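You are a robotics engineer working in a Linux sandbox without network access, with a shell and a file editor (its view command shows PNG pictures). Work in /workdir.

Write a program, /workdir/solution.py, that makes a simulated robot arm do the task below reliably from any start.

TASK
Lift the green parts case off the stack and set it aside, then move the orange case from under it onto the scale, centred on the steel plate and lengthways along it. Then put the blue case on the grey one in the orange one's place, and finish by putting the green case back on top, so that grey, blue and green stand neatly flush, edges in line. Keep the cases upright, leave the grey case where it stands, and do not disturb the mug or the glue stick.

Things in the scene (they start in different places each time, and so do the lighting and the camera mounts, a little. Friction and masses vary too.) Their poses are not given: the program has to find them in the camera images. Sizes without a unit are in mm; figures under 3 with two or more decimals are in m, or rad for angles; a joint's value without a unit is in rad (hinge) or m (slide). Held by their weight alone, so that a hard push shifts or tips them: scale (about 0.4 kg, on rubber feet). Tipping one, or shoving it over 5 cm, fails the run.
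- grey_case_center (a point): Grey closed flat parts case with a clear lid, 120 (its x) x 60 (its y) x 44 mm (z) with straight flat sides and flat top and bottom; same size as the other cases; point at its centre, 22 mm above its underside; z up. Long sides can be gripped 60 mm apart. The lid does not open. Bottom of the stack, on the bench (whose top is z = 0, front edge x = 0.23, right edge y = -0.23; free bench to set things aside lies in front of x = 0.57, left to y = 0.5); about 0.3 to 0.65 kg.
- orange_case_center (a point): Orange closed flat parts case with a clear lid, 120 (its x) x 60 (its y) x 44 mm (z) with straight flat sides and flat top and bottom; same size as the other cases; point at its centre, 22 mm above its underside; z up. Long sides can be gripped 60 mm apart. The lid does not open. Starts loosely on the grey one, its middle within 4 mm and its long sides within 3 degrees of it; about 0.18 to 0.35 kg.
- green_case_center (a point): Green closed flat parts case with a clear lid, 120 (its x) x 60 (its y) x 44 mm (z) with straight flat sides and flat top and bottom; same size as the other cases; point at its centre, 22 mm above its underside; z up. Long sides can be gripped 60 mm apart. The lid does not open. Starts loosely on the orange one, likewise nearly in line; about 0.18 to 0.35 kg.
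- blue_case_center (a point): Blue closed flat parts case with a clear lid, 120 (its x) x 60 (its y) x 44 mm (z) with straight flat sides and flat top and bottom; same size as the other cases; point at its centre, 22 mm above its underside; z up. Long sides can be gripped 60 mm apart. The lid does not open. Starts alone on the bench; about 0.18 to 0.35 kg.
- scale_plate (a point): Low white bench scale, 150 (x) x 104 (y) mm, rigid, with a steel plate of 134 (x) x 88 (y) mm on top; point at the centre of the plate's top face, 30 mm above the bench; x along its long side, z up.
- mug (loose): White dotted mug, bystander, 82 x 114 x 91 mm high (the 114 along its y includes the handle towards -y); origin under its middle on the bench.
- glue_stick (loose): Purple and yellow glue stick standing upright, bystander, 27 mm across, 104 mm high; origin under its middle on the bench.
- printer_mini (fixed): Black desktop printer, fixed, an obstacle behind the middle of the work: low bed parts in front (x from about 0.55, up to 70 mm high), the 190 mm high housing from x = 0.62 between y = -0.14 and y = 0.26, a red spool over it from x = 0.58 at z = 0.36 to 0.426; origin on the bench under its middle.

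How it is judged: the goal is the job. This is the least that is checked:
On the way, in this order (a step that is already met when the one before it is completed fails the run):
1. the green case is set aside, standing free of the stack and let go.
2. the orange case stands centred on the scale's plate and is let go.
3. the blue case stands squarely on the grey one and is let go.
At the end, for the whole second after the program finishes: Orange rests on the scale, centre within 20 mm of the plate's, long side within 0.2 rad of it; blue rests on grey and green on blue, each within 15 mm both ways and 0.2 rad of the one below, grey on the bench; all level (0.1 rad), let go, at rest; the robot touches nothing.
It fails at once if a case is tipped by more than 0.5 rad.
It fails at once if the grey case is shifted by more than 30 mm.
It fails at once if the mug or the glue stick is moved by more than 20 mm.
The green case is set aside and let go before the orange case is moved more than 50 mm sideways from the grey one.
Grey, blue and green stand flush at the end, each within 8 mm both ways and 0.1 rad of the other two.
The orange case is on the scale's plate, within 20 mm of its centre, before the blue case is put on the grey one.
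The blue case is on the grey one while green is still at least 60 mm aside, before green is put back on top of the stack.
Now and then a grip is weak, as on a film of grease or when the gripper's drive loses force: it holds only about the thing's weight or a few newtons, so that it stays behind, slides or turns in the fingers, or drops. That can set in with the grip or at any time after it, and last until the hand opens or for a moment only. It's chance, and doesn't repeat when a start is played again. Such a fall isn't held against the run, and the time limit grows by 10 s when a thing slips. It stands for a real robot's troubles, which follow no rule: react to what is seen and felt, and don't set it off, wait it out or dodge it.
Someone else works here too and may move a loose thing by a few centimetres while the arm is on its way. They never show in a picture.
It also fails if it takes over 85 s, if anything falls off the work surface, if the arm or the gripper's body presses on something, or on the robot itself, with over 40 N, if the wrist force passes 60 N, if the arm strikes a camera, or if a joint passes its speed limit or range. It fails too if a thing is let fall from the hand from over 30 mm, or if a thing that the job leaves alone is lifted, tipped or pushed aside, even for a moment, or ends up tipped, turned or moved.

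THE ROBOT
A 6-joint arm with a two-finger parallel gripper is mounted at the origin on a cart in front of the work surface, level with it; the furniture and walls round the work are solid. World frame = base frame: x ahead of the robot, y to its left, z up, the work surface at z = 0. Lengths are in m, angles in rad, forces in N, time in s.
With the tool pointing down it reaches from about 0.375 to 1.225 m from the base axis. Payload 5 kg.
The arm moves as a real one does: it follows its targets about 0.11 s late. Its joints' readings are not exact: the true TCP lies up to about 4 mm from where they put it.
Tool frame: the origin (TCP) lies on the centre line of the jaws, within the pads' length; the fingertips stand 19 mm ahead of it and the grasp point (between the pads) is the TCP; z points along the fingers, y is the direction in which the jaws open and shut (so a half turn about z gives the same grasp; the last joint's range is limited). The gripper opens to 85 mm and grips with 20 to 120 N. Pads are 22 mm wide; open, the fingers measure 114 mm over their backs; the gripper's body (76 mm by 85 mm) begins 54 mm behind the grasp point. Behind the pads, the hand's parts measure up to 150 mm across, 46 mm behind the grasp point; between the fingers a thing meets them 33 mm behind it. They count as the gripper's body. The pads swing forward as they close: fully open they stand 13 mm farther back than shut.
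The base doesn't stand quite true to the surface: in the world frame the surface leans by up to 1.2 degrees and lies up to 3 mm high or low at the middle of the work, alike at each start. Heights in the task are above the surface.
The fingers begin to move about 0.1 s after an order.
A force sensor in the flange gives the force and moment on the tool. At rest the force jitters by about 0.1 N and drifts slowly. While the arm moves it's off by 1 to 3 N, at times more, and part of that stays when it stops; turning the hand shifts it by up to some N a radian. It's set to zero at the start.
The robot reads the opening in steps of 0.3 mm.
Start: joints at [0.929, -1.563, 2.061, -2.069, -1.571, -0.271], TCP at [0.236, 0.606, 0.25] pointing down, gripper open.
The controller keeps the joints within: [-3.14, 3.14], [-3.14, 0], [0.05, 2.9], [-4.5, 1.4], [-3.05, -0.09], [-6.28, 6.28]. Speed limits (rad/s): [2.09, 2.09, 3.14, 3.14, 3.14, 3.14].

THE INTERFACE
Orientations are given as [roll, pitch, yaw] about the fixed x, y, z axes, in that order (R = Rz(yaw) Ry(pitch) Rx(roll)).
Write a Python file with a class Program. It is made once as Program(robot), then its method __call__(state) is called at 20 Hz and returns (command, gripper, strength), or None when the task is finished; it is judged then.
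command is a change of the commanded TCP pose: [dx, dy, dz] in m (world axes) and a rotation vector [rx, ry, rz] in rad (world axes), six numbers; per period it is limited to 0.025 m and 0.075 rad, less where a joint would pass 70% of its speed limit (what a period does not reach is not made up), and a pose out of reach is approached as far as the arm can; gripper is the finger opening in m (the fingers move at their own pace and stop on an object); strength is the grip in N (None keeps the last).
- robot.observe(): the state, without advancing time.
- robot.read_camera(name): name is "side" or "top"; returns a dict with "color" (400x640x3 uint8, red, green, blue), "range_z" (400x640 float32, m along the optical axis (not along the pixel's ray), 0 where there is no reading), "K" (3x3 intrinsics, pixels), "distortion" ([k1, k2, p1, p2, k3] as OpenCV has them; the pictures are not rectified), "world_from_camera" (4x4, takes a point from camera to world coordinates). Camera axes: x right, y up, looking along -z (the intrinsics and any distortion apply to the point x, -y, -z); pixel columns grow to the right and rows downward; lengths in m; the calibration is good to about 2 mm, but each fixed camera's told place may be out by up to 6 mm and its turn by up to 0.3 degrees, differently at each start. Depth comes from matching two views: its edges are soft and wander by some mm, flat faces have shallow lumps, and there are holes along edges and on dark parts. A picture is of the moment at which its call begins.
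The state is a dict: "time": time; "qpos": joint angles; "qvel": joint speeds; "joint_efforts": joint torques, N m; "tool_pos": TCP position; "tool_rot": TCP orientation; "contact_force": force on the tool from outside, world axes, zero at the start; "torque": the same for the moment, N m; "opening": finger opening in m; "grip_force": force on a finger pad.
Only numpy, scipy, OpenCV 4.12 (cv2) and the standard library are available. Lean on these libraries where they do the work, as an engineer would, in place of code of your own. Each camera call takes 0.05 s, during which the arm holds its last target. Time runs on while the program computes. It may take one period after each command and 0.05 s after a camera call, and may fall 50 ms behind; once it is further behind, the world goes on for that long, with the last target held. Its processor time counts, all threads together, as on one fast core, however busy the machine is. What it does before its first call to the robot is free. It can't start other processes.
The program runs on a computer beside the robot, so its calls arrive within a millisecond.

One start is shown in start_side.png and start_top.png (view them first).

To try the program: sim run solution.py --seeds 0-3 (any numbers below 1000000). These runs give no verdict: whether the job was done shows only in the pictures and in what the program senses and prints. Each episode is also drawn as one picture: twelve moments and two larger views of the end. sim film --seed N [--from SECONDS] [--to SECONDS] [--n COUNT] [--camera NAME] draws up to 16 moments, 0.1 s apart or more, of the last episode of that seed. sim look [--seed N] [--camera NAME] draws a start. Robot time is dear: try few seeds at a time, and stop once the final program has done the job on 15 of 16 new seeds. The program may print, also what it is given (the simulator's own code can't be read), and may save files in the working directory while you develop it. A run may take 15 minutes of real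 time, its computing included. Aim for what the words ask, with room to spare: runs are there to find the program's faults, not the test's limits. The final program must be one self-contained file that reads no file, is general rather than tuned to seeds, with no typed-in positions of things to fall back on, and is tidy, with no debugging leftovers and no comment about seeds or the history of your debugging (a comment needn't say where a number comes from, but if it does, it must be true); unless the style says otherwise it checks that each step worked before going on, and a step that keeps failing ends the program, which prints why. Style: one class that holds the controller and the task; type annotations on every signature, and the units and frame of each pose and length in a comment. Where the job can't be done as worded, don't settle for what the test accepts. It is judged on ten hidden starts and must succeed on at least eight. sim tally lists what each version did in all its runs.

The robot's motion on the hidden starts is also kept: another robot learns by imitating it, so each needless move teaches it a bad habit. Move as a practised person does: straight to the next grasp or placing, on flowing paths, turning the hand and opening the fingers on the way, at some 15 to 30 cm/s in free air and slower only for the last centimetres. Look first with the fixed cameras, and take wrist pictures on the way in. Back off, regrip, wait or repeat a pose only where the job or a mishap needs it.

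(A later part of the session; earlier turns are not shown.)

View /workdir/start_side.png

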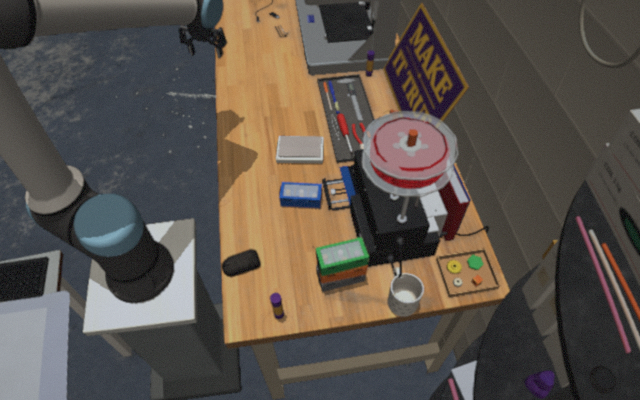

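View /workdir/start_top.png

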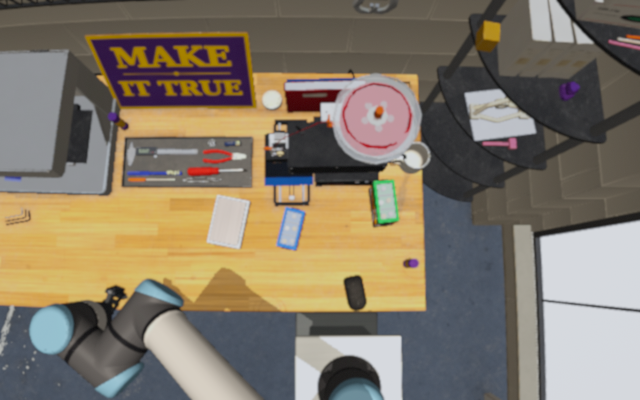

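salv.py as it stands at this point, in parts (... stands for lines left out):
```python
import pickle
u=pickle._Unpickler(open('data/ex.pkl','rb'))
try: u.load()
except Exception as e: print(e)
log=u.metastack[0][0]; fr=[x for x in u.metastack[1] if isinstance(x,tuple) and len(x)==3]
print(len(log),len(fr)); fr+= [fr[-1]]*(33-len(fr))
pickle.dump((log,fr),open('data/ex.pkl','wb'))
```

```bash
cd /workdir; cat > solution.py <<'E'
"""Restack parts cases: green aside, orange onto the scale, blue onto grey, green on top.

Units are m, rad, N and s throughout. Unless a comment says otherwise, positions are in the
BENCH frame: the world frame levelled so that the measured bench top is z = 0.
A "pose" is [x, y, z, yaw] (m, rad, bench frame): for a thing, the centre of its top face and
the heading of its long side; for the hand, the TCP and the heading of the tool's x axis.
A thing's OWN frame has its origin at that pose, x along the long side and z up.
"""
from __future__ import annotations

from typing import Any, Callable, Generator

import cv2
import numpy as np
from scipy.spatial.transform import Rotation

Array = np.ndarray
View = dict[str, Any]  # a camera reading, plus its pose and the hand's at that moment
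Stroke = dict[str, Any]  # one smooth displacement of the hand; strokes overlap and add up
Routine = Generator[None, None, Any]  # yields once per control period


class Program:
    """Perception, motion and task logic."""

    # Things. Half sizes are [x, y] in m in the thing's own frame; heights are in m.
    CASE_HALF = np.array([0.060, 0.030])
    WINDOW_HALF = np.array([0.051, 0.0225])  # the pale window in each lid
    SCALE_HALF = np.array([0.075, 0.052])
    CASE_HEIGHT = 0.044
    PLATE_HEIGHT = 0.030
    PLATE_STEP = 0.005  # the plate's top above the scale's white housing
    HUES = {"green": (48, 85), "blue": (96, 122), "orange": (3, 21)}  # OpenCV hue ranges

    # Bench layout from the task description (m, bench frame).
    FREE_LOW = np.array([0.23, -0.23])
    FREE_HIGH = np.array([0.57, 0.50])
    MIN_REACH = 0.41  # from the base axis, with a margin
    SPOOL_SAFE_X = 0.50  # a TCP beyond this brings the wrist near the printer's spool

    # Hand (m, N). A part is (half x, half y, underside above the TCP), along the hand's axes.
    OPEN = 0.085
    GRIP_FORCE = 25.0
    GRASP_DEPTH = 0.018  # TCP below the lid
    HAND_PARTS = ((0.012, 0.057, -0.015), (0.040, 0.075, 0.030))

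    # Motion (s, m/s, rad/s, m, rad).
    PERIOD = 0.05
    TRAVEL_SPEED = 0.27
    VERTICAL_SPEED = 0.19
    TOUCH_SPEED = 0.009
    TURN_SPEED = 0.65
    MAX_STEP = 0.021
    MAX_TURN = 0.05
    CRUISE_CLEARANCE = 0.032
    MIN_CLEARANCE = 0.011
    MAX_TRIES = 4

    def __init__(self, robot: Any) -> None:
        cv2.setNumThreads(1)
        self.robot = robot
        self.state: dict[str, Any] = robot.observe()
        self.bench_from_world = np.eye(4)  # 4x4, m
        self.cameras: dict[str, Array] = {}  # bench from camera (OpenCV axes), 4x4, m
        self.poses: dict[str, Array] = {}  # latest pose of each thing
        self.evidence: dict[str, float] = {}  # weight of the sightings behind each pose
        self.clutter = np.empty((0, 3))  # tops of everything else (m, bench frame)
        self.jaw_sightings: list[Array] = []  # [x, y (m), jaw axis x, y, offset along it (m)]
        self.aside: Array | None = None  # pose chosen for the green case on the bench
        self.held: str | None = None
        self.hold = np.zeros(3)  # held lid from the TCP: [along (m), above (m), pitch (rad)]
        self.grasp_depth = self.GRASP_DEPTH  # lid above the TCP when the jaws shut (m)
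        self.opening = self.OPEN  # commanded (m)
        self.strokes: list[Stroke] = []
        self.anchor = np.zeros(4)  # hand pose that the strokes are added to
        self.sent = np.zeros(4)  # hand pose commanded so far
        self.clock = 0.0  # stroke time of self.sent (s)
        self.advance = self.PERIOD  # stroke time that the next command covers (s)
        self.task = self._run()

    def __call__(self, state: dict[str, Any]) -> tuple[list[float], float, float] | None:
        """One period: (TCP step in m and rad, world axes; opening in m; grip in N)."""
        self.state = state
        self.advance = self.PERIOD
        try:
            next(self.task)
        except StopIteration:
            return None
        except RuntimeError as reason:
            print(f"Stopped: {reason}")
            return None
        self.clock += self.advance
        step = self._path(self.strokes, np.array([self.clock]))[0] - self.sent
        step /= max(1.0, np.linalg.norm(step[:3]) / self.MAX_STEP, abs(step[3]) / self.MAX_TURN)
        self.sent = self.sent + step
        shift = self.bench_from_world[:3, :3].T @ step[:3]
        return [*shift, 0.0, 0.0, step[3]], self.opening, self.GRIP_FORCE

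    # ------------------------------------------------------------------ task

    def _run(self) -> Routine:
        """Keep doing the first step that the cameras do not show as done."""
        self._survey()
        tries: dict[tuple[str, str], int] = {}
        while (job := self._next_job()) is not None:
            name, support = job
            tries[job] = tries.get(job, 0) + 1
            if tries[job] > self.MAX_TRIES:
                raise RuntimeError(f"{name} is not in place on {support} after {self.MAX_TRIES} tries")
            if (yield from self._pick(name)) and (yield from self._place(support)):
                yield from self._release(name)
            else:
                yield from self._recover(name)
        yield from self._rise_to(self.poses["green"][2] + 0.06)
        print("Done: orange is on the scale; grey, blue and green stand flush.")

    def _next_job(self) -> tuple[str, str] | None:
        """The (case, support) to deal with next, or None when all are in place."""
        blue_done = self._rests_on("blue", "grey", 0.005, 0.05)
        if not blue_done and not self._green_is_aside():
            return "green", "bench"
        if not self._rests_on("orange", "scale", 0.010, 0.10):
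            return "orange", "scale"
        if not blue_done:
            return "blue", "grey"
        if not self._rests_on("green", "blue", 0.005, 0.05):
            return "green", "blue"
        return None

    def _rests_on(self, name: str, support: str, slack: float, turn: float) -> bool:
        """Whether a case is at its seat, within slack (m) both ways and turn (rad)."""
        pose, seat = self.poses[name], self._seat(support)
        error = self._difference(pose, seat)
        return bool(np.abs(self._to_own(pose[:2], seat)).max() < slack
                    and abs(error[2]) < 0.008 and abs(error[3]) < turn)

    def _green_is_aside(self) -> bool:
        """Whether green stands on the bench with at least 60 mm between it and the stack."""
        green = self.poses["green"]
        gap = self._gaps(green[None], self.CASE_HALF, self._top_points("grey")).min()
        return bool(green[2] < self.CASE_HEIGHT + 0.005 and gap > 0.060)

    def _seat(self, support: str) -> Array:
        """The pose that a case should have on the support."""
        if support == "bench":
            return self._aside_spot()
        seat = self.poses[support] + [0.0, 0.0, self.CASE_HEIGHT, 0.0]
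        if support == "blue":  # the top case has to be flush with both below it
            seat += self._difference(self.poses["grey"], seat) * [0.5, 0.5, 0.0, 0.5]
        return seat

    def _aside_spot(self) -> Array:
        """A free pose on the bench near the stack; it is kept for as long as it stays free."""
        others = self._obstacles("green")
        hand_half = np.array([0.060, 0.060])  # case and open fingers (m, own frame)
        if self.aside is not None and self._gaps(self.aside[None], hand_half, others).min() > 0.015:
            return self.aside
        stack = self.poses["grey"]
        xy = self._grid(self.FREE_LOW + [0.10, 0.07], self.FREE_HIGH - 0.07, 0.0125)
        xy = xy[np.linalg.norm(xy, axis=1) > self.MIN_REACH]
        spots = np.c_[xy, np.tile([self.CASE_HEIGHT, stack[3]], (len(xy), 1))]
        room = np.minimum(self._gaps(spots, hand_half, others).min(axis=1),
                          self._gaps(spots, self.CASE_HALF, self._top_points("grey")).min(axis=1) - 0.052)
        cost = np.linalg.norm(xy - stack[:2], axis=1) + 10.0 * np.maximum(0.028 - room, 0.0)
        cost += 0.7 * xy[:, 0]  # in front, the other cases need not be carried over it
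        cost += np.maximum(xy[:, 1] - 0.28, 0.0)  # far left, the wrist hides it from the side camera
        cost[room < 0.017] = np.inf
        if not np.isfinite(cost.min()):
            raise RuntimeError("there is no free place on the bench for the green case")
        self.aside = spots[cost.argmin()]
        return self.aside

    def _pick(self, name: str) -> Routine:
        """Go to a case and shut the jaws on its long sides; returns whether it is gripped."""
        yield from self._travel(lambda: self._grasp_pose(name), name, (0.22, 0.12, 0.065))
        yield from self._finish_strokes(0.05)
        self.opening = 0.0
        yield from self._wait(lambda: self.state["grip_force"] > 0.6 * self.GRIP_FORCE
                              and self.state["opening"] < 0.063, 0.8)
        if abs(self.state["opening"] - 2 * self.CASE_HALF[1]) > 0.006:
            return False
        self.evidence[name] = 0.0  # the jaws have centred it
        if self._sight(name):
            self._note_jaw_offset(self.poses[name])
        hand = self._as_seen(self._hand())
        self.held = name
        self.grasp_depth = self.poses[name][2] - hand[2]
        self.hold = np.array([self._to_own(self.poses[name][:2], hand)[0], self.grasp_depth, 0.0])
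        return True

    def _grasp_pose(self, name: str) -> Array:
        """Hand pose for gripping a case. Narrows the jaws or leaves its middle if it is hemmed in."""
        case = self.poses[name]
        others = self._obstacles(name)
        others = others[others[:, 2] > case[2] - self.CASE_HEIGHT + 0.008]
        for along in (0.0, -0.015, 0.015, -0.03, 0.03):  # m, the case's own x
            grasp = self._shifted(case, along, 0.0, -self.GRASP_DEPTH)
            for opening in (self.OPEN, 0.076, 0.068):
                fingers_half = np.array([0.012, opening / 2 + 0.0145])  # m, hand's axes
                if self._gaps(grasp[None], fingers_half, others).min(initial=1.0) > 0.003:
                    self.opening = opening
                    return self._as_commanded(grasp)
        raise RuntimeError(f"there is no room for the fingers beside the {name} case")

    def _place(self, support: str) -> Routine:
        """Carry the held case to its seat and lower it until it bears; False if it was lost."""
        carry = np.linalg.norm(self._seat(support)[:2] - self.sent[:2])
        margin = 0.0025 + 0.005 * carry  # doubt about the seat's height (m)
        if not (yield from self._travel(lambda: self._hover_pose(support, margin), support,
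                                        (0.22, 0.12, 0.05, 0.02))):
            return False
        yield from self._finish_strokes(0.1)
        lowest = self._seat(support)[2] - self.grasp_depth - margin - 0.002  # TCP z (m)
        self._launch(np.array([0.0, 0.0, lowest - self._end()[2], 0.0]), self.TOUCH_SPEED, 0.1)
        bearing = 5.0 if abs(self.hold[2]) < 0.05 else 14.0  # N; a turned case is pressed level
        forces = [self.state["contact_force"][2]]
        while self._time_left() > 0.0 and not self._lost():
            yield
            forces.append(self.state["contact_force"][2])
            if forces[-1] - np.median(forces[:min(len(forces) - 1, 7)]) > bearing:
                break
        self._halt()
        return not self._lost()

    def _hover_pose(self, support: str, margin: float) -> Array:
        """Hand pose that has the held case's lowest edge margin (m) above its seat."""
        along, above, pitch = self.hold
        lift = margin + self.CASE_HALF[0] * abs(np.sin(pitch)) - min(above, self.grasp_depth)
        seat = self.sent + self._difference(self._seat(support), self.sent)
        return self._as_commanded(self._shifted(seat, above * np.sin(pitch) - along, 0.0, lift))

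    def _release(self, name: str) -> Routine:
        """Let go of the case and measure where it stands."""
        self.poses[name] = self._held_pose(self._hand())
        self.poses[name][2] = min(self._levels(), key=lambda z: abs(z - self.poses[name][2]))
        self.evidence[name] = 0.0
        self.held, self.opening = None, self.OPEN
        yield from self._wait(lambda: self.state["opening"] > 0.063, 1.0)
        if not self._sight(name):
            yield from self._recover(name)

    def _recover(self, name: str) -> Routine:
        """After a slip or a miss: let go, and draw back only as far as it takes to find the case."""
        self._brake()
        self.held, self.opening = None, self.OPEN
        yield from self._wait(lambda: self.state["opening"] > 0.075, 1.0)
        for rise, leftward in ((0.0, 0.0), (0.08, 0.0), (0.04, 0.15)):  # m
            yield from self._rise_to(max(self.sent[2] + rise, 0.19 if leftward else 0.0))
            self._launch(np.array([0.0, leftward, 0.0, 0.0]), self.TRAVEL_SPEED)
            yield from self._finish_strokes()
            if any(self._find_again(self._view(camera), name) for camera in ("side", "top")):
                return
        raise RuntimeError(f"the {name} case is not to be seen upright on the bench")

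    def _lost(self) -> bool:
        """Whether the jaws have shut past the width of the case they should hold."""
        return self.held is not None and self.state["opening"] < 0.054

    # ------------------------------------------------------------------ motion

    def _travel(self, aim: Callable[[], Array], target: str, looks: tuple[float, ...]) -> Routine:
        """Arc up, across and down to the hand pose aim(), which is renewed from pictures of the
        target taken at the given distances (m) from it. Returns False if the held case is lost."""
        pending = list(looks)
        start, goal = self.sent, self.sent + self._difference(aim(), self.sent)
        queue = self._begin_arc(goal)
        while queue or (pending and self._time_left() > 0.0):
            if self._lost():
                return False
            if queue and (self._time_left() <= 0.0 or self._is_clear(queue[0], start, goal)):
                self.strokes.append({**queue.pop(0), "start": self.clock})
            distance = np.linalg.norm((goal - self.sent)[:3])
            if not pending or distance > pending[0]:
                yield
                continue
            pending = [mark for mark in pending if mark < distance]
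            yield from self._glance(target, goal)
            change = self._difference(aim(), goal)
            goal = goal + change
            if np.linalg.norm(change[:3]) > 0.007 or abs(change[3]) > 0.1:
                if not queue:  # already on the way down
                    self._brake()
                queue = self._begin_arc(goal)
                pending = pending or [looks[-1]]
            else:
                self._launch(change, self.VERTICAL_SPEED, 0.12)
            yield
        return not self._lost()

    def _begin_arc(self, goal: Array) -> list[Stroke]:
        """Start rising for a trip to the goal pose; returns the strokes across and down."""
        start = self._end()
        across = self._stroke((goal - start) * [1.0, 1.0, 0.0, 1.0], self.TRAVEL_SPEED)
        overreach = max(start[0], goal[0]) - self.SPOOL_SAFE_X
        across["bow"][0] = -np.clip(1.5 * overreach, 0.0, 0.15 * abs(goal[1] - start[1]))
        share = np.linspace(0.0, 1.0, 40)[:, None]
        route = start + share * across["delta"] + 4 * share * (1 - share) * across["bow"]
        cruise = max(self._floor(route).max() + self.CRUISE_CLEARANCE, start[2], goal[2])
        self._launch(np.array([0.0, 0.0, cruise - start[2], 0.0]), self.VERTICAL_SPEED, 0.25)
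        down = self._stroke(np.array([0.0, 0.0, goal[2] - cruise, 0.0]), self.VERTICAL_SPEED, 0.38)
        return [across, down]

    def _is_clear(self, stroke: Stroke, start: Array, goal: Array) -> bool:
        """Whether the stroke can begin now without grazing anything between the two hand poses."""
        strokes = self.strokes + [{**stroke, "start": self.clock}]
        horizon = max(self._time_left(), stroke["span"] + stroke["ramp"])
        path = self._path(strokes, self.clock + np.arange(0.0, horizon, self.PERIOD))
        lever = [1.0, 1.0, 0.0, 0.04]  # a turn counts by what it sweeps at 0.04 m
        path = path[(np.linalg.norm((path - start) * lever, axis=1) > 0.003)
                    & (np.linalg.norm((path - goal) * lever, axis=1) > 0.002)]
        return bool(np.all(path[:, 2] > self._floor(path) + self.MIN_CLEARANCE))

    def _floor(self, path: Array) -> Array:
        """For each hand pose, the TCP height (m) at which hand or load would touch something."""
        points = self._obstacles(self.held)
        points[:, :2] -= self._camera_offset(self.sent)[:2]
        parts = list(self.HAND_PARTS)
        if self.held:
            along, above, pitch = self.hold
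            underside = above - self.CASE_HEIGHT - self.CASE_HALF[0] * abs(np.sin(pitch))
            parts.append((self.CASE_HALF[0] + abs(along), self.CASE_HALF[1], underside))
        spread = np.abs(self._to_own(points[:, :2], path[:, None])) - 0.015  # less a side margin (m)
        return np.max([np.where((spread[..., 0] < x) & (spread[..., 1] < y), points[:, 2], 0.0).max(axis=1) - z
                       for x, y, z in parts], axis=0)

    def _stroke(self, delta: Array, speed: float, ramp: float = 0.32) -> Stroke:
        """A change of hand pose at a top speed (m/s) that is reached and shed over ramp (s)."""
        span = max(np.linalg.norm(delta[:3]) / speed, abs(delta[3]) / self.TURN_SPEED, ramp)
        return {"delta": delta, "bow": np.zeros(4), "span": span, "ramp": ramp, "start": self.clock}

    def _launch(self, delta: Array, speed: float, ramp: float = 0.32) -> None:
        """Begin a stroke now, on top of those under way."""
        if np.abs(delta).max() > 1e-5:
            self.strokes.append(self._stroke(delta, speed, ramp))

    def _path(self, strokes: list[Stroke], times: Array) -> Array:
        """Hand poses at the given stroke times (s). Speed rises and falls as a half cosine."""
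        path = np.tile(self.anchor, (len(times), 1))
        for stroke in strokes:
            ramp, span = stroke["ramp"], stroke["span"]
            since = times - stroke["start"] - np.array([[0.0], [span]])
            easing = np.clip(since, 0.0, ramp)
            run = (easing - ramp / np.pi * np.sin(np.pi * easing / ramp)) / 2 + np.maximum(since - ramp, 0.0)
            share = (run[0] - run[1])[:, None] / span
            path += share * stroke["delta"] + 4 * share * (1 - share) * stroke["bow"]
        return path

    def _end(self) -> Array:
        """The hand pose at which the strokes under way will end."""
        return self.anchor + sum(stroke["delta"] for stroke in self.strokes)

    def _time_left(self) -> float:
        """Time (s) until the last stroke ends."""
        return max((s["start"] + s["span"] + s["ramp"] - self.clock for s in self.strokes), default=0.0)

    def _brake(self) -> None:
        """Replace the strokes under way by a short, smooth stop."""
        ramp = 0.12  # s
        before, now = self._path(self.strokes, self.clock - np.array([0.01, 0.0]))
        delta = (now - before) / 0.01 * ramp
        self.anchor = self.sent - delta / 2
        self.strokes = [{"delta": delta, "bow": np.zeros(4), "span": ramp, "ramp": ramp,
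                         "start": self.clock - ramp}]

    def _halt(self) -> None:
        """Stop at the height the hand has reached, so that the lagging arm presses no further."""
        self.anchor, self.strokes = self.sent.copy(), []
        self.anchor[2] = self._hand()[2]

    def _rise_to(self, height: float) -> Routine:
        """Move the TCP straight up to a height (m)."""
        self._launch(np.array([0.0, 0.0, max(height - self._end()[2], 0.0), 0.0]), self.VERTICAL_SPEED, 0.25)
        yield from self._finish_strokes()

    def _finish_strokes(self, early: float = 0.0) -> Routine:
        """Run until the strokes have only early (s) left."""
        while self._time_left() > early:
            yield

    def _wait(self, condition: Callable[[], bool], timeout: float) -> Routine:
        """Run until the condition holds, for timeout (s) at most."""
        deadline = self.state["time"] + timeout
        while not condition() and self.state["time"] < deadline:
            yield

    # ------------------------------------------------------------------ hand and cameras

    def _hand(self) -> Array:
        """The hand pose according to the joints."""
        return np.r_[self._transform(self.bench_from_world, self.state["tool_pos"]), self.state["tool_rot"][2]]

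    def _held_pose(self, hand: Array) -> Array:
        """Pose at which the cameras should see the held case for this hand pose."""
        return self._shifted(self._as_seen(hand), self.hold[0], 0.0, self.hold[1])

    def _note_jaw_offset(self, case: Array) -> None:
        """A gripped case is centred between the jaws, so its pose shows the cameras' error there."""
        hand = self._hand()
        axis = np.array([-np.sin(hand[3]), np.cos(hand[3])])
        self.jaw_sightings.append(np.r_[hand[:2], axis, axis @ (case - hand)[:2]])

    def _camera_offset(self, near: Array) -> Array:
        """Pose by the cameras less pose by the joints; sightings near the given pose count most."""
        rows = np.reshape(self.jaw_sightings, (-1, 5))
        doubt = 0.0007 + 0.006 * np.linalg.norm(rows[:, :2] - near[:2], axis=1)  # m
        design = np.vstack([rows[:, 2:4] / doubt[:, None], np.eye(2) / 0.004])
        offset = np.linalg.lstsq(design, np.r_[rows[:, 4] / doubt, 0.0, 0.0], rcond=None)[0]
        return np.r_[offset, 0.0, 0.0]

    def _as_seen(self, hand: Array) -> Array:
        """Where the cameras see a hand pose that the joints report."""
        return hand + self._camera_offset(hand)

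    def _as_commanded(self, seen: Array) -> Array:
        """The hand pose to command in order to reach a pose that the cameras see."""
        return seen - self._camera_offset(seen)

    def _view(self, camera: str) -> View:
        """Take a picture, with the camera's pose and the hand's at that moment."""
        self.state = self.robot.observe()
        return {"hand": self._hand(), "pose": self.cameras.get(camera), **self.robot.read_camera(camera)}

    def _glance(self, target: str, goal: Array) -> Routine:
        """On the way to the goal pose, update the target and the load from the camera that the
        arm blocks least. The period that a picture takes is made up on either side of it."""
        cameras = ("top", "side") if goal[1] - self.sent[1] > 0.07 else ("side", "top")
        for camera in cameras:
            self.advance = 1.5 * self.PERIOD
            yield
            view = self._view(camera)
            self.advance = 1.5 * self.PERIOD
            seen = self._track_all(view)
            if (self.held and self._track_held(view)) or target in seen or target == "bench":
                return

    def _sight(self, name: str) -> bool:
        """With the hand at rest, update all poses; returns whether the named case was seen."""
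        return any(name in self._track_all(self._view(camera)) for camera in ("side", "top"))

    # ------------------------------------------------------------------ first look

    def _survey(self) -> None:
        """Level both cameras on the bench, find the things, and make the cameras agree on them."""
        views = {camera: self._view(camera) for camera in ("top", "side")}
        planes = []
        for view in views.values():
            view["pose"] = view["world_from_camera"] @ np.diag([1.0, -1.0, -1.0, 1.0])
            planes.append(self._bench_plane(self._cloud(view, 3)))
            view["pose"] = self._levelling(planes[-1]) @ view["pose"]
        plane = np.mean(planes, axis=0)
        plane[2] = np.clip(plane[2] / 2, -0.003, 0.003)  # camera heights are less sure than the bench's
        self.bench_from_world = self._levelling(plane)

        heights = {"green": 3 * self.CASE_HEIGHT, "blue": self.CASE_HEIGHT, "scale": self.PLATE_HEIGHT}
        pairs = []
        for name, height in heights.items():
            found = [self._search_bench(view, name, height) for view in views.values()]
            found = [pose for pose in found if pose is not None]
            if not found:
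                raise RuntimeError(f"neither camera shows the {name} item")
            self.poses[name], self.evidence[name] = found[0], 0.0
            disagreement = self._difference(found[-1], found[0])
            if len(found) == 2 and np.linalg.norm(disagreement[:2]) < 0.03:
                self.poses[name] = found[0] + disagreement / 2
                pairs.append([pose[:2] for pose in found])
        if not pairs:
            raise RuntimeError("the two cameras do not agree on any of the things")
        for index, (camera, view) in enumerate(views.items()):
            view["pose"] = self._alignment(np.array(pairs)[:, index], np.mean(pairs, axis=1)) @ view["pose"]
            self.cameras[camera] = view["pose"]
        for depth, name in enumerate(("orange", "grey"), start=1):  # measured once uncovered
            self.poses[name] = self.poses["green"] - [0.0, 0.0, depth * self.CASE_HEIGHT, 0.0]
            self.evidence[name] = 0.0
        self.clutter = self._find_clutter(views["top"])
        self.anchor = self.sent = self._hand()

    def _cloud(self, view: View, stride: int) -> Array:
        """Every stride-th depth pixel over the work area as a point (m, frame of the view's pose)."""
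        depth = cv2.medianBlur(view["range_z"], 3)[::stride, ::stride]
        rows, columns = np.nonzero(depth)
        pixels = np.c_[columns, rows].astype(float)[:, None] * stride
        rays = cv2.undistortPoints(pixels, view["K"], view["distortion"])[:, 0]
        points = self._transform(view["pose"], np.c_[rays, np.ones(len(rays))] * depth[rows, columns, None])
        return points[np.all((points[:, :2] > self.FREE_LOW) & (points[:, :2] < self.FREE_HIGH + 0.04), axis=1)]

    def _bench_plane(self, points: Array) -> Array:
        """[slope in x, slope in y, height (m) at the middle of the free bench] from world points (m)."""
        inside = np.all((points[:, :2] > self.FREE_LOW + 0.02) & (points[:, :2] < self.FREE_HIGH), axis=1)
        points = points[inside & (np.abs(points[:, 2]) < 0.025)]
        design = np.c_[points[:, :2] - (self.FREE_LOW + self.FREE_HIGH) / 2, np.ones(len(points))]
        keep = np.abs(points[:, 2] - np.median(points[:, 2])) < 0.012
        for _ in range(4):
            plane = np.linalg.lstsq(design[keep], points[keep, 2], rcond=None)[0]
            keep = np.abs(points[:, 2] - design @ plane) < 0.006
        return plane

    def _levelling(self, plane: Array) -> Array:
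        """4x4 transform (m) that turns a bench plane about its middle into z = 0."""
        middle = (self.FREE_LOW + self.FREE_HIGH) / 2
        transform = np.eye(4)
        transform[:3, :3] = Rotation.from_rotvec([-plane[1], plane[0], 0.0]).as_matrix()
        transform[:3, 3] = np.r_[middle, 0.0] - transform[:3, :3] @ np.r_[middle, plane[2]]
        return transform

    @staticmethod
    def _alignment(source: Array, target: Array) -> Array:
        """4x4 transform (m) along the bench that best takes xy points (m) onto their targets."""
        spokes = [(points - points.mean(axis=0)) @ [1.0, 1.0j] for points in (source, target)]
        transform = np.eye(4)
        transform[:3, :3] = Rotation.from_euler("z", np.angle(np.vdot(*spokes))).as_matrix()
        transform[:2, 3] = target.mean(axis=0) - transform[:2, :2] @ source.mean(axis=0)
        return transform

    def _find_clutter(self, view: View) -> Array:
        """The highest point (m) in each 10 mm cell taken by anything but the cases and the scale."""
        points = self._cloud(view, 2)
        points = points[(points[:, 2] > 0.012) & (points[:, 2] < 0.15)]
        for name, pose in self.poses.items():
            points = points[self._gaps(pose[None], self._half(name), points)[0] > 0.016]
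        points = points[np.argsort(-points[:, 2])]
        return points[np.unique(np.round(points[:, :2] / 0.01), axis=0, return_index=True)[1]]

    # ------------------------------------------------------------------ finding and tracking

    def _track_all(self, view: View) -> set[str]:
        """Look for each standing thing near its last pose; returns the names of those seen."""
        seen = set()
        for name, last in self.poses.items():
            if name == self.held or self._is_covered(name):
                continue
            rough, score = self._match(view, name, last, np.array([0.06, 0.06]), np.linspace(-0.56, 0.56, 15))
            fit = self._fit_edges(view, name, rough) if score > 0.2 else None
            if fit is None:
                continue
            pose, _, weight = fit
            change = self._difference(pose, last)
            if np.linalg.norm(change[:2]) > 0.005 or abs(change[3]) > 0.08:  # it has been moved
                self.evidence[name] = 0.0
            self.evidence[name] += weight
            self.poses[name] = last + change * weight / self.evidence[name]
            seen.add(name)
        return seen

    def _is_covered(self, name: str) -> bool:
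        """Whether another case stands on this case's lid."""
        pose = self.poses[name]
        return name != "scale" and any(
            other != self.held and above[2] > pose[2] + 0.02 and np.linalg.norm((above - pose)[:2]) < 0.03
            for other, above in self.poses.items())

    def _track_held(self, view: View) -> bool:
        """Measure how the held case has slid or turned in the jaws; returns whether it was seen."""
        hand = self._as_seen(view["hand"])
        expected = self._held_pose(view["hand"])
        fit = self._fit_edges(view, self.held, expected, self.hold[2])
        if fit is None or fit[2] < 0.15:
            guesses = [(self._shifted(expected, 0.0, 0.0, -slide), pitch)
                       for slide in (0.0, 0.01, 0.02) for pitch in (-0.36, -0.18, 0.0, 0.18, 0.36)]
            fits = [self._fit_edges(view, self.held, *guess) for guess in guesses]
            fit = max(filter(None, [fit] + fits), key=lambda found: found[2], default=None)
        if fit is None:
            return False
        pose, pitch, _ = fit
        above = pose[2] - hand[2]
        slipped = abs(pitch) > 0.05 or self.grasp_depth - above > 0.002
        self.hold[0] = self._to_own(pose[:2], hand)[0]
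        self.hold[1:] = (above, pitch) if slipped else (self.grasp_depth, 0.0)
        return True

    def _levels(self) -> list[float]:
        """Heights (m) at which the lid of a case can come to rest."""
        return [base + count * self.CASE_HEIGHT for base, count in
                ((0.0, 1), (self.PLATE_HEIGHT, 1), (0.0, 2), (self.PLATE_HEIGHT, 2), (0.0, 3))]

    def _find_again(self, view: View, name: str) -> bool:
        """Find a case at any place and height by its colour; returns whether it was found."""
        coloured = self._colour_mask(view["color"], name)
        points = self._cloud({**view, "range_z": view["range_z"] * coloured}, 1)
        points = points[(points[:, 2] > 0.025) & (points[:, 2] < 0.16)]
        if len(points) < 20:
            return False
        top = np.percentile(points[:, 2], 90)  # m
        for level in sorted(self._levels(), key=lambda z: abs(z - top))[:2]:
            around = np.r_[np.median(points[:, :2], axis=0), level, 0.0]
            rough, score = self._match(view, name, around, np.array([0.08, 0.08]), np.arange(-1.6, 1.6, 0.08))
            fit = self._fit_edges(view, name, rough) if score > 0.3 else None
            if fit is not None:
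                self.poses[name], self.evidence[name] = fit[0], 0.0
                return True
        return False

    def _search_bench(self, view: View, name: str, height: float) -> Array | None:
        """Pose of a thing whose top is at height (m), anywhere on the free bench."""
        middle = np.r_[(self.FREE_LOW + self.FREE_HIGH) / 2, height, 0.0]
        reach = (self.FREE_HIGH - self.FREE_LOW) / 2
        rough, _ = self._match(view, name, middle, reach, np.arange(-1.6, 1.5, 0.16), 0.005)
        rough, score = self._match(view, name, rough, np.array([0.015, 0.015]), np.linspace(-0.2, 0.2, 11))
        fit = self._fit_edges(view, name, rough) if score > 0.35 else None
        return None if fit is None else fit[0]

    def _match(self, view: View, name: str, around: Array, reach: Array, turns: Array,
               cell: float = 0.0025) -> tuple[Array, float]:
        """Rough pose and score (1 is perfect) of a thing within reach ([x, y], m, own frame) and
        turns (rad) of a pose, on cells of the given size (m). Every top is a pale rectangle in a
        border: a coloured rim, or anything that is not pale. Hidden cells count neither way."""
        coloured = name in self.HUES
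        inner = self.WINDOW_HALF if coloured else self._half(name)
        outer = self.CASE_HALF if coloured else inner + 0.012
        colour, height = self._rectify(view, around, 0.0, reach + outer[0], cell)
        hsv = cv2.cvtColor(colour, cv2.COLOR_RGB2HSV)
        pale = (hsv[..., 1] < 75) & (hsv[..., 2] > 60) & ~(height < -0.015)
        border = self._colour_mask(colour, name) & ~(height < -0.035) if coloured else ~pale
        hidden = (height > 0.015) | (np.isnan(height) & (hsv[..., 2] < 60))
        votes = ((np.dstack([pale, border]) * 2.0 - 1.0) * ~hidden[..., None]).astype(np.float32)

        boxes = [tuple(int(n) for n in 2 * np.round(half / cell - 0.5) + 1) for half in (inner, outer)]
        areas = [box[0] * box[1] for box in boxes]
        centre = (np.array(votes.shape[1::-1]) - 1) / 2
        side = max(votes.shape)
        best, best_score = around, -1.0
        for turn in turns:
            warp = cv2.getRotationMatrix2D(tuple(centre), np.degrees(turn), 1.0)
            warp[:, 2] += (side - 1) / 2 - centre
            turned = cv2.warpAffine(votes, warp, (side, side))
            small, large = (cv2.boxFilter(turned, -1, box, normalize=False, borderType=cv2.BORDER_CONSTANT)
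                            for box in boxes)
            scores = small[..., 0] / areas[0] + (large[..., 1] - small[..., 1]) / (areas[1] - areas[0])
            _, score, _, peak = cv2.minMaxLoc(scores / 2)
            if score > best_score:
                x, y = (cv2.invertAffineTransform(warp) @ [*peak, 1.0] - centre) * cell
                best, best_score = self._shifted(around, x, y, 0.0) + [0.0, 0.0, 0.0, turn], score
        return best, best_score

    def _fit_edges(self, view: View, name: str, pose: Array,
                   pitch: float | None = None) -> tuple[Array, float, float] | None:
        """Refine a pose on the outline of the lid's window or of the scale's housing. A standing
        thing is free in x, y and yaw; a held one (pitch given, rad about its own y) in its own x,
        z and pitch. Returns (pose, pitch, weight), or None if too little of the outline shows."""
        held, pitch = pitch is not None, pitch or 0.0
        for band in (7, 4):  # mm searched either side of the outline
            points, normals, offsets = self._find_edges(view, name, pose, pitch, band)
            if len(points) < 10:
                return None
            if held:
                eye = view["pose"][:3, 3]
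                rising = -normals @ self._to_own(eye[:2], pose) / (eye[2] - pose[2])
                design = np.c_[normals[:, 0], rising, -points[:, 0] * (rising + normals[:, 0] * np.sin(pitch))]
            else:
                design = np.c_[normals, points[:, 0] * normals[:, 1] - points[:, 1] * normals[:, 0]]
            weights = np.ones(len(points))
            for _ in range(4):
                step = np.linalg.lstsq(design * weights[:, None], offsets * weights, rcond=None)[0]
                misfit = np.abs(offsets - design @ step)
                weights = 1.0 / np.hypot(1.0, misfit / 0.001)
            if np.abs(step[:2]).max() > 0.015 or abs(step[2]) > 0.25:
                return None
            if held:
                pose, pitch = self._shifted(pose, step[0], 0.0, step[1]), pitch + step[2]
            else:
                pose = self._shifted(pose, step[0], step[1], 0.0) + [0.0, 0.0, 0.0, step[2]]
        good = misfit < 0.0015
        ends, sides = good & (normals[:, 0] != 0), good & (normals[:, 1] != 0)
        if good.mean() < 0.65 or ends.sum() < 4 or sides.sum() < 10:
            return None
        return pose, pitch, (good.sum() / 80) ** 2

    def _find_edges(self, view: View, name: str, pose: Array, pitch: float,
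                    band: int) -> tuple[Array, Array, Array]:
        """Points on the expected outline (m, own frame), their outward normals, and how far out
        (m) the picture steps from pale to darker there, searching band (mm) either way."""
        cell = 0.001  # m
        half = self.SCALE_HALF if name == "scale" else self.WINDOW_HALF
        if name == "scale":
            pose = self._shifted(pose, 0.0, 0.0, -self.PLATE_STEP)
        colour, height = self._rectify(view, pose, pitch, half + 0.016, cell)
        hidden = cv2.dilate((height > 0.016).astype(np.uint8), np.ones((7, 7), np.uint8))
        shade = colour[..., 0 if name in ("green", "blue") else 2].astype(np.float32)
        shade = cv2.GaussianBlur(shade, (0, 0), 1.0)
        eye = self._to_own(view["pose"][:2, 3], pose) / (view["pose"][2, 3] - pose[2])
        samples = []
        for normal in np.array([[1.0, 0.0], [-1.0, 0.0], [0.0, 1.0], [0.0, -1.0]]):
            if name not in self.HUES and normal @ eye > 0.35:
                continue  # a grey side face turned to the camera blurs into this edge
            tangent = np.abs(normal[::-1])
            length = tangent @ half - 0.004
            runs = np.linspace(-length, length, round(length / 0.0015))[:, None]
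            samples.append(np.c_[normal * half + runs * tangent, np.tile(normal, (len(runs), 1))])
        points, normals = np.hsplit(np.vstack(samples), 2)

        across = np.arange(-band - 4, band + 5)  # cells along the normal
        centre = (np.array(shade.shape[::-1]) - 1) / 2
        probes = (centre + points[:, None] / cell + across[:, None] * normals[:, None]).astype(np.float32)
        profiles = cv2.remap(shade, probes, None, cv2.INTER_LINEAR)
        fall = -np.gradient(profiles, axis=1)
        rows, peak = np.arange(len(points)), fall[:, 4:-4].argmax(axis=1) + 4
        before, at, after = (fall[rows, peak + k] for k in (-1, 0, 1))
        offsets = (across[peak] + 0.5 * (after - before) / np.maximum(2 * at - before - after, 1e-3)) * cell
        inside, outside = profiles[rows, peak - 4], profiles[rows, peak + 4]
        valid = (at >= np.maximum(before, after)) & (inside > 55) & (outside < 0.85 * inside)
        valid &= cv2.remap(hidden, probes, None, cv2.INTER_NEAREST)[rows, peak] == 0
        if name in self.HUES:
            rim = self._colour_mask(cv2.remap(colour, probes, None, cv2.INTER_LINEAR), name)
            valid &= rim[rows, peak + 4] & ~rim[rows, peak - 4]
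        return points[valid], normals[valid], offsets[valid]

    @staticmethod
    def _rectify(view: View, pose: Array, pitch: float, half: Array, cell: float) -> tuple[Array, Array]:
        """The picture laid onto the plane through a pose, pitched (rad) about its own y, out to
        half ([x, y], m, own frame) in cells (m); and what is seen there as height (m) above the
        plane, NaN without a reading. Columns run along x and rows along y."""
        count = np.ceil(half / cell).astype(int)
        axes = Rotation.from_euler("yz", [pitch, pose[3]]).as_matrix()[:, :2] * cell
        camera_from_cell = view["pose"][:3, :3].T @ np.c_[axes, pose[:3] - axes @ count - view["pose"][:3, 3]]
        columns, rows = (int(n) for n in 2 * count + 1)
        maps = cv2.initUndistortRectifyMap(view["K"], view["distortion"], np.linalg.inv(camera_from_cell),
                                           np.eye(3), (columns, rows), cv2.CV_32FC1)
        depth = cv2.remap(view["range_z"], *maps, cv2.INTER_NEAREST)
        per_column, per_row, corner = camera_from_cell[2]
        plane_depth = per_column * np.arange(columns) + per_row * np.arange(rows)[:, None] + corner
        height = (1.0 - depth / plane_depth) * (view["pose"][2, 3] - pose[2])
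        return cv2.remap(view["color"], *maps, cv2.INTER_CUBIC), np.where(depth > 0, height, np.nan)

    def _colour_mask(self, picture: Array, name: str) -> Array:
        """Which pixels of an RGB picture have the colour of the named case."""
        low, high = self.HUES[name]
        return cv2.inRange(cv2.cvtColor(picture, cv2.COLOR_RGB2HSV), (low, 85, 35), (high, 255, 255)) > 0

    # ------------------------------------------------------------------ geometry

    def _half(self, name: str) -> Array:
        """Half size of a thing ([x, y], m, own frame)."""
        return self.SCALE_HALF if name == "scale" else self.CASE_HALF

    def _top_points(self, name: str) -> Array:
        """Points (m, bench frame) covering the top of a thing."""
        pose, own = self.poses[name], self._grid(-self._half(name), self._half(name), 0.012)
        return pose[:3] + Rotation.from_euler("z", pose[3]).apply(np.c_[own, np.zeros(len(own))])

    def _obstacles(self, without: str | None) -> Array:
        """Points (m, bench frame) on top of everything but the named thing."""
        return np.vstack([self.clutter] + [self._top_points(name) for name in self.poses if name != without])

    def _gaps(self, poses: Array, half: Array, points: Array) -> Array:
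        """Level distance (m) from a rectangle (half size in m) at each pose to each point (m)."""
        beyond = np.maximum(np.abs(self._to_own(points[:, :2], poses[:, None])) - half, 0.0)
        return np.hypot(beyond[..., 0], beyond[..., 1])

    @staticmethod
    def _grid(low: Array, high: Array, spacing: float) -> Array:
        """Points [x, y] (m) from corner to corner of a rectangle, about spacing (m) apart."""
        axes = [np.linspace(a, b, round((b - a) / spacing) + 1) for a, b in zip(low, high)]
        return np.stack(np.meshgrid(*axes), axis=-1).reshape(-1, 2)

    @staticmethod
    def _to_own(xy: Array, pose: Array) -> Array:
        """Bench-frame [x, y] (m) in the own frame of a pose; both arguments broadcast."""
        x, y = xy[..., 0] - pose[..., 0], xy[..., 1] - pose[..., 1]
        cos, sin = np.cos(pose[..., 3]), np.sin(pose[..., 3])
        return np.stack([cos * x + sin * y, cos * y - sin * x], axis=-1)

    @staticmethod
    def _shifted(pose: Array, x: float, y: float, z: float) -> Array:
        """A pose moved by x, y, z (m) in its own frame."""
        cos, sin = np.cos(pose[3]), np.sin(pose[3])
        return pose + [cos * x - sin * y, sin * x + cos * y, z, 0.0]

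    @staticmethod
    def _difference(pose: Array, other: Array) -> Array:
        """Pose less other pose, taking headings a half turn apart as the same."""
        difference = pose - other
        difference[3] = (difference[3] + np.pi / 2) % np.pi - np.pi / 2
        return difference

    @staticmethod
    def _transform(matrix: Array, points: Array) -> Array:
        """Points (m) taken through a 4x4 transform."""
        return points @ matrix[:3, :3].T + matrix[:3, 3]
E
cat > off.py <<'E'
from ut import *
import time, solution
np.set_printoptions(precision=4,suppress=True,linewidth=200)
class Rb:
    def observe(s): return s.st
    def read_camera(s,n): return s.f[n]
def edges(p,v,n,pose):
    P,N,O=p._find_edges(v,n,pose,0,4); return np.array([np.median(O[N@d>.5])*1e3 if (N@d>.5).any() else np.nan for d in([1,0],[-1,0],[0,1],[0,-1])]).round(1)
r=Rb()
for i in range(6):
    d=load(i); r.st=d['st']; r.f=d['f'][0]; p=solution.Program(r); t=time.time(); p._survey(); t1=time.time(); a=p._aside_spot(); print(i,round(t1-t,3),round(time.time()-t1,3),len(p.clutter),a)
    r.f=d['f'][1]
    for n in('green','blue','scale'):
        for c in('top','side'):
            v=p._view(c); ro,sc=p._match(v,n,p.poses[n],np.array([.06,.06]),np.linspace(-.56,.56,15)); f=p._fit_edges(v,n,ro)
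            print('  ',n,c,p.poses[n],round(sc,2),f and ((p._difference(f[0],p.poses[n])*1e3).round(1),round(f[2],2),edges(p,v,n,f[0])))
log,fr=pickle.load(open('data/ex.pkl','rb'))
r.st,r.f=fr[0][1:]; p=solution.Program(r); p._survey()
for t,st,f in fr[1:18]:
    r.st,r.f=st,f; p.state=st; nm={'g':'green','o':'orange','b':'blue'}[t[0]]; print(t)
    if 'down' in t: p.poses[nm]=p._held_pose(p._hand()); p.poses[nm][2]=.044 if nm=='green' else .074; p.held=None; p.evidence[nm]=0
    if 'grip' in t: p.evidence[nm]=0
    for c in('top','side'):
        v=p._view(c)
        for n in p.poses:
            if n==p.held or p._is_covered(n): continue
            ro,sc=p._match(v,n,p.poses[n],np.array([.06,.06]),np.linspace(-.56,.56,15)); F=p._fit_edges(v,n,ro)
            if n in(nm,'grey') or sc<.6: print('    ',c,n,round(sc,2),F and ((p._difference(F[0],p.poses[n])*1e3).round(1),round(F[2],2),edges(p,v,n,F[0])))
        t0=time.time(); p._track_all(v); t1=time.time()
        if p.held: print('    held',c,p._track_held(v),p.hold,p._fit_edges(v,nm,p._held_pose(v['hand']),0.),round(t1-t0,3),round(time.time()-t1,3))
    if 'grip' in t:
        p._note_jaw_offset(p.poses[nm]); h=p._as_seen(p._hand()); p.held=nm; p.grasp_depth=p.poses[nm][2]-h[2]; p.hold=np.array([p._to_own(p.poses[nm][:2],h)[0],p.grasp_depth,0]); print(p.hold,p.jaw_sightings)
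E
python3 off.py | sed 's/np.float64//g; s/array//g'
```

```text
0 0.146 0.012 131 [ 0.3421  0.2291  0.044  -0.3053]
   green top [ 0.5046 -0.0896  0.132  -0.3053] 0.66 (([-0. ,  0.2,  0. ,  4.9]), (1.16), ([0.3, 0.4, 0.8, 0.9]))
   green side [ 0.5046 -0.0896  0.132  -0.3053] 0.76 (([ 0. , -0.2,  0. , -1.5]), (1.16), ([-0.8, -0.8, -0.2, -0.2]))
   blue top [0.4764 0.1241 0.044  0.2854] 0.61 (([ 0.1, -0.3,  0. ,  0.8]), (1.16), ([0.4, 0.3, 0.4, 0.4]))
   blue side [0.4764 0.1241 0.044  0.2854] 0.78 (([-0.1,  0.2,  0. , -0.9]), (1.16), ([-0.2, -0.1, -0. , -0.1]))
   scale top [ 0.4841  0.3833  0.03   -0.2523] 0.89 (([-0. ,  0.1,  0. ,  3.5]), (3.9), ([0.3, 0.2, 0.8, 0.8]))
   scale side [ 0.4841  0.3833  0.03   -0.2523] 0.86 (([ 0. , -0.2,  0. , -5. ]), (1.63), ([-0.4, -0.4,  0.1,  nan]))
1 0.102 0.008 128 [0.3421 0.2543 0.044  0.3009]
   green top [0.4747 0.1452 0.132  0.3009] 0.64 (([ 0.2, -0.2,  0. , -0.6]), (1.16), ([0.4, 0.4, 0.5, 0.4]))
   green side [0.4747 0.1452 0.132  0.3009] 0.75 (([-0.1,  0.3,  0. ,  2.6]), (1.16), ([-0.5, -0.4, -0.2, -0.2]))
   blue top [0.51   0.4081 0.044  0.0278] 0.79 (([-0.1, -0.9,  0. , -2.1]), (1.16), ([0.6, 0.6, 0.7, 0.8]))
   blue side [0.51   0.4081 0.044  0.0278] 0.8 (([0. , 0.9, 0. , 3.5]), (1.08), ([-0.3, -0.2, -0.3, -0.7]))
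   scale top [ 0.5122 -0.1465  0.03   -0.0563] 0.88 (([-0.1,  1. ,  0. , -1.8]), (3.85), ([ 0. , -0. ,  0.4,  0.4]))
   scale side [ 0.5122 -0.1465  0.03   -0.0563] 0.92 (([ 0. , -1.1,  0. ,  1. ]), (1.89), ([-0.7, -0.6, -0. ,  nan]))
2 0.1 0.007 118 [ 0.33    0.317   0.044  -0.3061]
   green top [ 0.4739  0.1525  0.132  -0.3061] 0.66 (([ 0. , -0.3,  0. , -1.2]), (1.16), ([0.6, 0.5, 0.6, 0.6]))
   green side [ 0.4739  0.1525  0.132  -0.3061] 0.75 (([-0.2,  0.3,  0. ,  2.7]), (0.79), ([-1.1, -1.6, -0.8, -0.9]))
   blue top [0.5016 0.407  0.044  0.2882] 0.77 (([-0. , -0.1,  0. , -1.2]), (1.16), ([0.5, 0.5, 0.7, 1. ]))
   blue side [0.5016 0.407  0.044  0.2882] 0.78 (([ 0.2,  0. ,  0. , -2.2]), (0.93), ([-0.5, -0.5, -0.4, -1.1]))
   scale top [ 0.4892 -0.1156  0.03   -0.2579] 0.88 (([-0. ,  0.4,  0. , -0.6]), (3.24), ([0.6, 0.5, 1.1, 1.2]))
   scale side [ 0.4892 -0.1156  0.03   -0.2579] 0.9 (([-0. , -0.4,  0. ,  1.6]), (1.69), ([-1.3, -1.2,  0. ,  nan]))
3 0.1 0.007 131 [ 0.33    0.2919  0.044  -0.0159]
   green top [ 0.4707  0.1447  0.132  -0.0159] 0.57 (([ 0.2, -0.3,  0. , -3.5]), (1.16), ([-0.6, -0.6,  0.1,  0.1]))
   green side [ 0.4707  0.1447  0.132  -0.0159] 0.79 (([-0.3,  0.3,  0. ,  2.4]), (1.16), ([-0.7, -0.8, -0.4, -0.5]))
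   blue top [0.4868 0.3674 0.044  0.0042] 0.7 (([-0. , -0.7,  0. , -1. ]), (1.16), ([0.2, 0.2, 1. , 1. ]))
   blue side [0.4868 0.3674 0.044  0.0042] 0.77 (([-0.1,  0.7,  0. ,  5.9]), (1.03), ([-0.2, -0.1, -0.3, -0.5]))
   scale top [ 0.5299 -0.1457  0.03   -0.2039] 0.91 (([-0.2,  1. ,  0. , -0.6]), (3.9), ([0.1, 0.1, 0.2, 0.2]))
   scale side [ 0.5299 -0.1457  0.03   -0.2039] 0.9 (([ 0.2, -1.1,  0. ,  1.1]), (1.89), ([-0.4, -0.5, -0. ,  nan]))
4 0.103 0.01 167 [ 0.33    0.2794  0.044  -0.1785]
   green top [ 0.5255  0.3699  0.132  -0.1785] 0.77 (([ 0. , -0. ,  0. , -3.5]), (1.16), ([0. , 0.1, 0.4, 0.5]))
   green side [ 0.5255  0.3699  0.132  -0.1785] 0.71 (([0.2, 0.1, 0. , 5.6]), (0.83), ([-1.2, -1.5, -0.7, -0.8]))
   blue top [0.4614 0.1263 0.044  0.0967] 0.69 (([-0. , -0.5,  0. ,  0.3]), (1.16), ([-0.1, -0.1, -0.5, -0.5]))
   blue side [0.4614 0.1263 0.044  0.0967] 0.71 (([ 0.1,  0.5,  0. , -0.6]), (1.0), ([-0.9, -1.2, -0.6, -0.9]))
   scale top [ 0.4846 -0.0832  0.03   -0.2002] 0.89 (([0. , 0.5, 0. , 4. ]), (3.9), ([0.3, 0.3, 0.5, 0.5]))
   scale side [ 0.4846 -0.0832  0.03   -0.2002] 0.92 (([ 0. , -0.4,  0. , -2.1]), (1.59), ([-1. , -1.2, -0. ,  nan]))
5 0.106 0.006 153 [ 0.4271  0.0157  0.044  -0.0512]
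   green top [ 0.4653  0.1651  0.132  -0.0512] 0.65 (([ 0.3, -0.1,  0. ,  3.9]), (1.16), ([-0.2, -0.2, -0. ,  0.1]))
   green side [ 0.4653  0.1651  0.132  -0.0512] 0.74 (([-0.2,  0.1,  0. ,  1.9]), (1.05), ([-0.8, -1. , -0.6, -0.6]))
   blue top [0.4906 0.3733 0.044  0.0051] 0.72 (([-0.1, -0.1,  0. ,  1.8]), (1.16), ([-0.4, -0.3,  0.3,  0.4]))
   blue side [0.4906 0.3733 0.044  0.0051] 0.71 (([ 0.2,  0.2,  0. , -4.5]), (1.0), ([-0.3, -0.5, -0.6, -0.6]))
   scale top [ 0.4866 -0.1288  0.03    0.1759] 0.9 (([-0.1,  0.3,  0. ,  0.8]), (3.9), ([0.6, 0.5, 0.9, 0.9]))
   scale side [ 0.4866 -0.1288  0.03    0.1759] 0.9 (([ 0.2, -0.3,  0. , -1.2]), (1.86), ([-0.7, -0.7,  0. ,  nan]))
g over
     top green 0.08 None
     side green 0.55 (([-0.1, -0.3,  0. , -2.8]), (0.77), ([-0.8, -0.6,  0.2,  0.1]))
     side blue 0.47 (([-0. ,  0.8,  0. ,  5.2]), (0.35), ([ nan, -0. , -0.1, -0.1]))
     side scale 0.15 None
g near
     top green 0.06 None
     side green 0.55 (([-0.1,  0.1,  0. ,  0.1]), (0.56), ([-0.7, -0.7,  0. ,  0.1]))
     side blue 0.47 (([0. , 0.6, 0. , 4.4]), (0.3), ([ nan,  0. , -0. , -0.2]))
     side scale 0.23 None
g grip
     top green 0.02 None
     side green 0.53 (([ 0.2, -0. ,  0. , -0.4]), (0.49), ([-0.6, -0.6,  0.1,  0. ]))
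     side blue 0.41 (([ 0. ,  0.8,  0. , 10. ]), (0.13), ([ nan,  0.1,  0. , -0.1]))
[0.0034 0.0192 0.    ] [([ 0.5019, -0.0868,  0.286 ,  0.9582, -0.0022])]
g up
     top orange 0.09 None
    held top False [0.0034 0.0192 0.    ] None 0.014 0.011
     side blue 0.45 (([0. , 0.6, 0. , 2.5]), (0.29), ([ nan,  0. , -0.1, -0.1]))
     side scale 0.25 None
     side orange 0.45 (([-2.2, -0.5,  0. , 36.2]), (0.25), ([-0.8, -0.2,  nan, -0. ]))
    held side True [0.0038 0.0192 0.    ] (([ 0.5048, -0.0901,  0.1816, -0.29  ]), (0.019576726446186174), (0.50765625)) 0.015 0.003
g mid
     top blue 0.5 (([ 0.3,  0.3,  0. , -9.7]), (0.29), ([-0. ,  nan,  0.3,  0.4]))
    held top False [0.0038 0.0192 0.    ] None 0.016 0.011
     side blue 0.44 (([-0.3,  0.4,  0. ,  1.5]), (0.21), ([-0. , -0.3,  nan, -0.1]))
     side scale 0.35 (([-0.7, -0.7,  0. , 10.8]), (0.33), ([-0.1,  nan, -0.2,  nan]))
    held side True [0.0029 0.0192 0.    ] (([ 0.4315,  0.0665,  0.1922, -0.0142]), (0.010057066234528702), (0.5625)) 0.015 0.003
g hover
    held top False [0.0029 0.0192 0.    ] None 0.015 0.012
    held side True [0.0059 0.0137 0.0137] (([ 0.3551,  0.2383,  0.0592, -0.0001]), (0.01370123589910793), (0.5625)) 0.015 0.003
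g down
     top green 0.1 None
     side green 0.54 (([  0.2,  -0. ,   0. , -14.1]), (0.58), ([-0.4, -0.4, -0.2, -0.2]))
g left
     top green 0.15 None
     side green 0.72 (([-0.1,  0. ,  0. , -2.6]), (0.98), ([-0.5, -0.9, -0.3, -0.3]))
o over
     top green 0.59 (([ 0.7, -1.1,  0. , -3.4]), (1.16), ([0.3, 0.2, 0.6, 0.5]))
     top orange 0.11 None
     side green 0.08 None
     side blue 0.47 (([0. , 0.7, 0. , 6.7]), (0.24), ([ nan, -0. , -0.2, -0.2]))
     side scale 0.16 None
     side orange 0.76 (([-0.2, -0.3,  0. , -0.7]), (0.86), ([-0.9, -0.9, -0. ,  0.1]))
o near
     top orange 0.09 None
     side green 0.09 None
     side blue 0.42 (([-0. ,  0.8,  0. , 10.9]), (0.19), ([ nan, -0. ,  0. , -0.1]))
     side scale 0.59 (([-0.2, -0.3,  0. , -8.7]), (0.77), ([-1. , -0.4, -0.1,  nan]))
     side orange 0.64 (([-0.1, -0.3,  0. ,  2.3]), (0.49), ([-0.9, -0.7, -0.1, -0.1]))
o grip
     top orange 0.09 None
     side green 0.07 None
     side blue 0.16 None
     side orange 0.58 (([ 0.6,  1.1,  0. , -9.5]), (0.47), ([-0.7, -0.6,  0.3,  0.3]))
[0.0014 0.0191 0.    ] [([ 0.5019, -0.0868,  0.286 ,  0.9582, -0.0022]), ([ 0.5021, -0.0865,  0.286 ,  0.9582, -0.0018])]
o up
     top grey 0.21 None
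    held top False [0.0014 0.0191 0.    ] None 0.019 0.011
     side green 0.01 None
     side blue 0.42 (([0.1, 0.6, 0. , 6.9]), (0.3), ([ nan,  0. , -0.2, -0.1]))
     side scale 0.26 None
     side grey 0.65 None
    held side True [0.0018 0.0191 0.    ] (([ 0.5033, -0.0895,  0.1796, -0.2899]), (-0.01566539822466532), (0.45562500000000006)) 0.018 0.003
o mid
     top green 0.5 (([0.2, 0.2, 0. , 2.1]), (0.38), ([0.2, 0.3, 0. , nan]))
     top blue 0.01 None
     top grey 0.84 (([-4. ,  2. ,  0. , 80.7]), (1.05), ([-0.8, -1.1,  0.1,  0.2]))
    held top False [0.0018 0.0191 0.    ] None 0.018 0.011
     side scale 0.32 (([  0.1,  -0.4,   0. , -16. ]), (0.13), ([-0.1,  0. , -0. ,  nan]))
     side grey 0.9 (([-0.3, -1.1,  0. , -8.2]), (0.35), ([-1. , -1.3, -0.1,  nan]))
    held side True [0.003  0.0191 0.    ] (([ 0.495 ,  0.1402,  0.1911, -0.2604]), (-0.024744969470489236), (0.5625)) 0.02 0.003
o hover
     top green 0.01 None
     top scale 0.2 (([ 0.2, -2.3,  0. ,  4.3]), (0.23), ([0.3, nan, nan, 0. ]))
     top grey 0.84 (([-0. ,  0.3,  0. ,  2.3]), (0.95), ([-0.7, -1.2,  0.1, -0.1]))
    held top False [0.003  0.0191 0.    ] None 0.016 0.018
     side green 0.6 (([-0.2,  1.1,  0. ,  5.4]), (0.58), ([-0.5, -0.3, -0.4, -0.1]))
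     side scale 0.54 None
     side grey 0.89 (([-0.3, -0.6,  0. , -6. ]), (0.32), ([-1.1, -1.5,  0. ,  nan]))
    held side True [ 0.0043  0.0116 -0.0202] (([ 0.4871,  0.3829,  0.0908, -0.2601]), (-0.01929650677619403), (0.28890625)) 0.019 0.003
o down
     top green 0.02 None
     top blue 0.59 (([-0.1, -0.1,  0. , -6.4]), (1.1), ([0.6, 0.7, 0.5, 0.5]))
     top scale 0.2 (([ 0.2, -2.2,  0. , -2.6]), (0.3), ([-0. ,  nan,  nan, -0.1]))
     top orange 0.17 None
     top grey 0.83 (([ 0.1,  0.3,  0. , -0.3]), (1.03), ([-0.9, -1. ,  0.1,  0.1]))
     side scale 0.41 None
     side orange 0.45 (([ 0. ,  0.2,  0. , -3.4]), (0.23), ([-0. ,  nan,  0.4,  0.4]))
     side grey 0.91 (([-0.1, -0.8,  0. ,  0.5]), (0.29), ([-1.1, -1.7, -0. ,  nan]))
o left
     top green 0.0 None
     top blue 0.59 (([-0.2, -0.2,  0. , -3.4]), (1.1), ([0.7, 0.6, 0.5, 0.5]))
     top scale 0.19 (([ 0.2, -2. ,  0. , -0. ]), (0.23), ([-0.1,  nan,  nan,  0. ]))
     top orange 0.28 None
     top grey 0.81 (([0. , 0.3, 0. , 3.1]), (0.93), ([-0.9, -1. ,  0.1,  0. ]))
     side green 0.59 (([-0.1,  0.8,  0. ,  1. ]), (0.51), ([-0.3, -0.5, -0.6, -0.1]))
     side scale 0.45 None
     side orange 0.82 (([ 0.4,  0. ,  0. , -4. ]), (1.13), ([-0.5, -0.5, -0.1, -0.3]))
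     side grey 0.93 (([-0.4, -0.9,  0. , -2.4]), (0.35), ([-1. , -1.5,  0.1,  nan]))
b over
     top blue 0.0 None
     top scale 0.58 (([ 0.1, -0. ,  0. ,  0.2]), (3.75), ([0.4, 0.4, 0.9, 0.8]))
     top grey 0.85 (([-0. ,  0.2,  0. ,  3.5]), (1.03), ([-0.8, -1.1, -0. ,  0.1]))
     side blue 0.75 (([-0.1,  0.2,  0. ,  3.3]), (1.05), ([-0.3, -0.2,  0.1,  0.1]))
     side scale 0.33 None
     side orange 0.19 None
     side grey 0.9 (([-0.2, -0.8,  0. , -5.3]), (0.32), ([-1. , -1.6,  0.1,  nan]))
```

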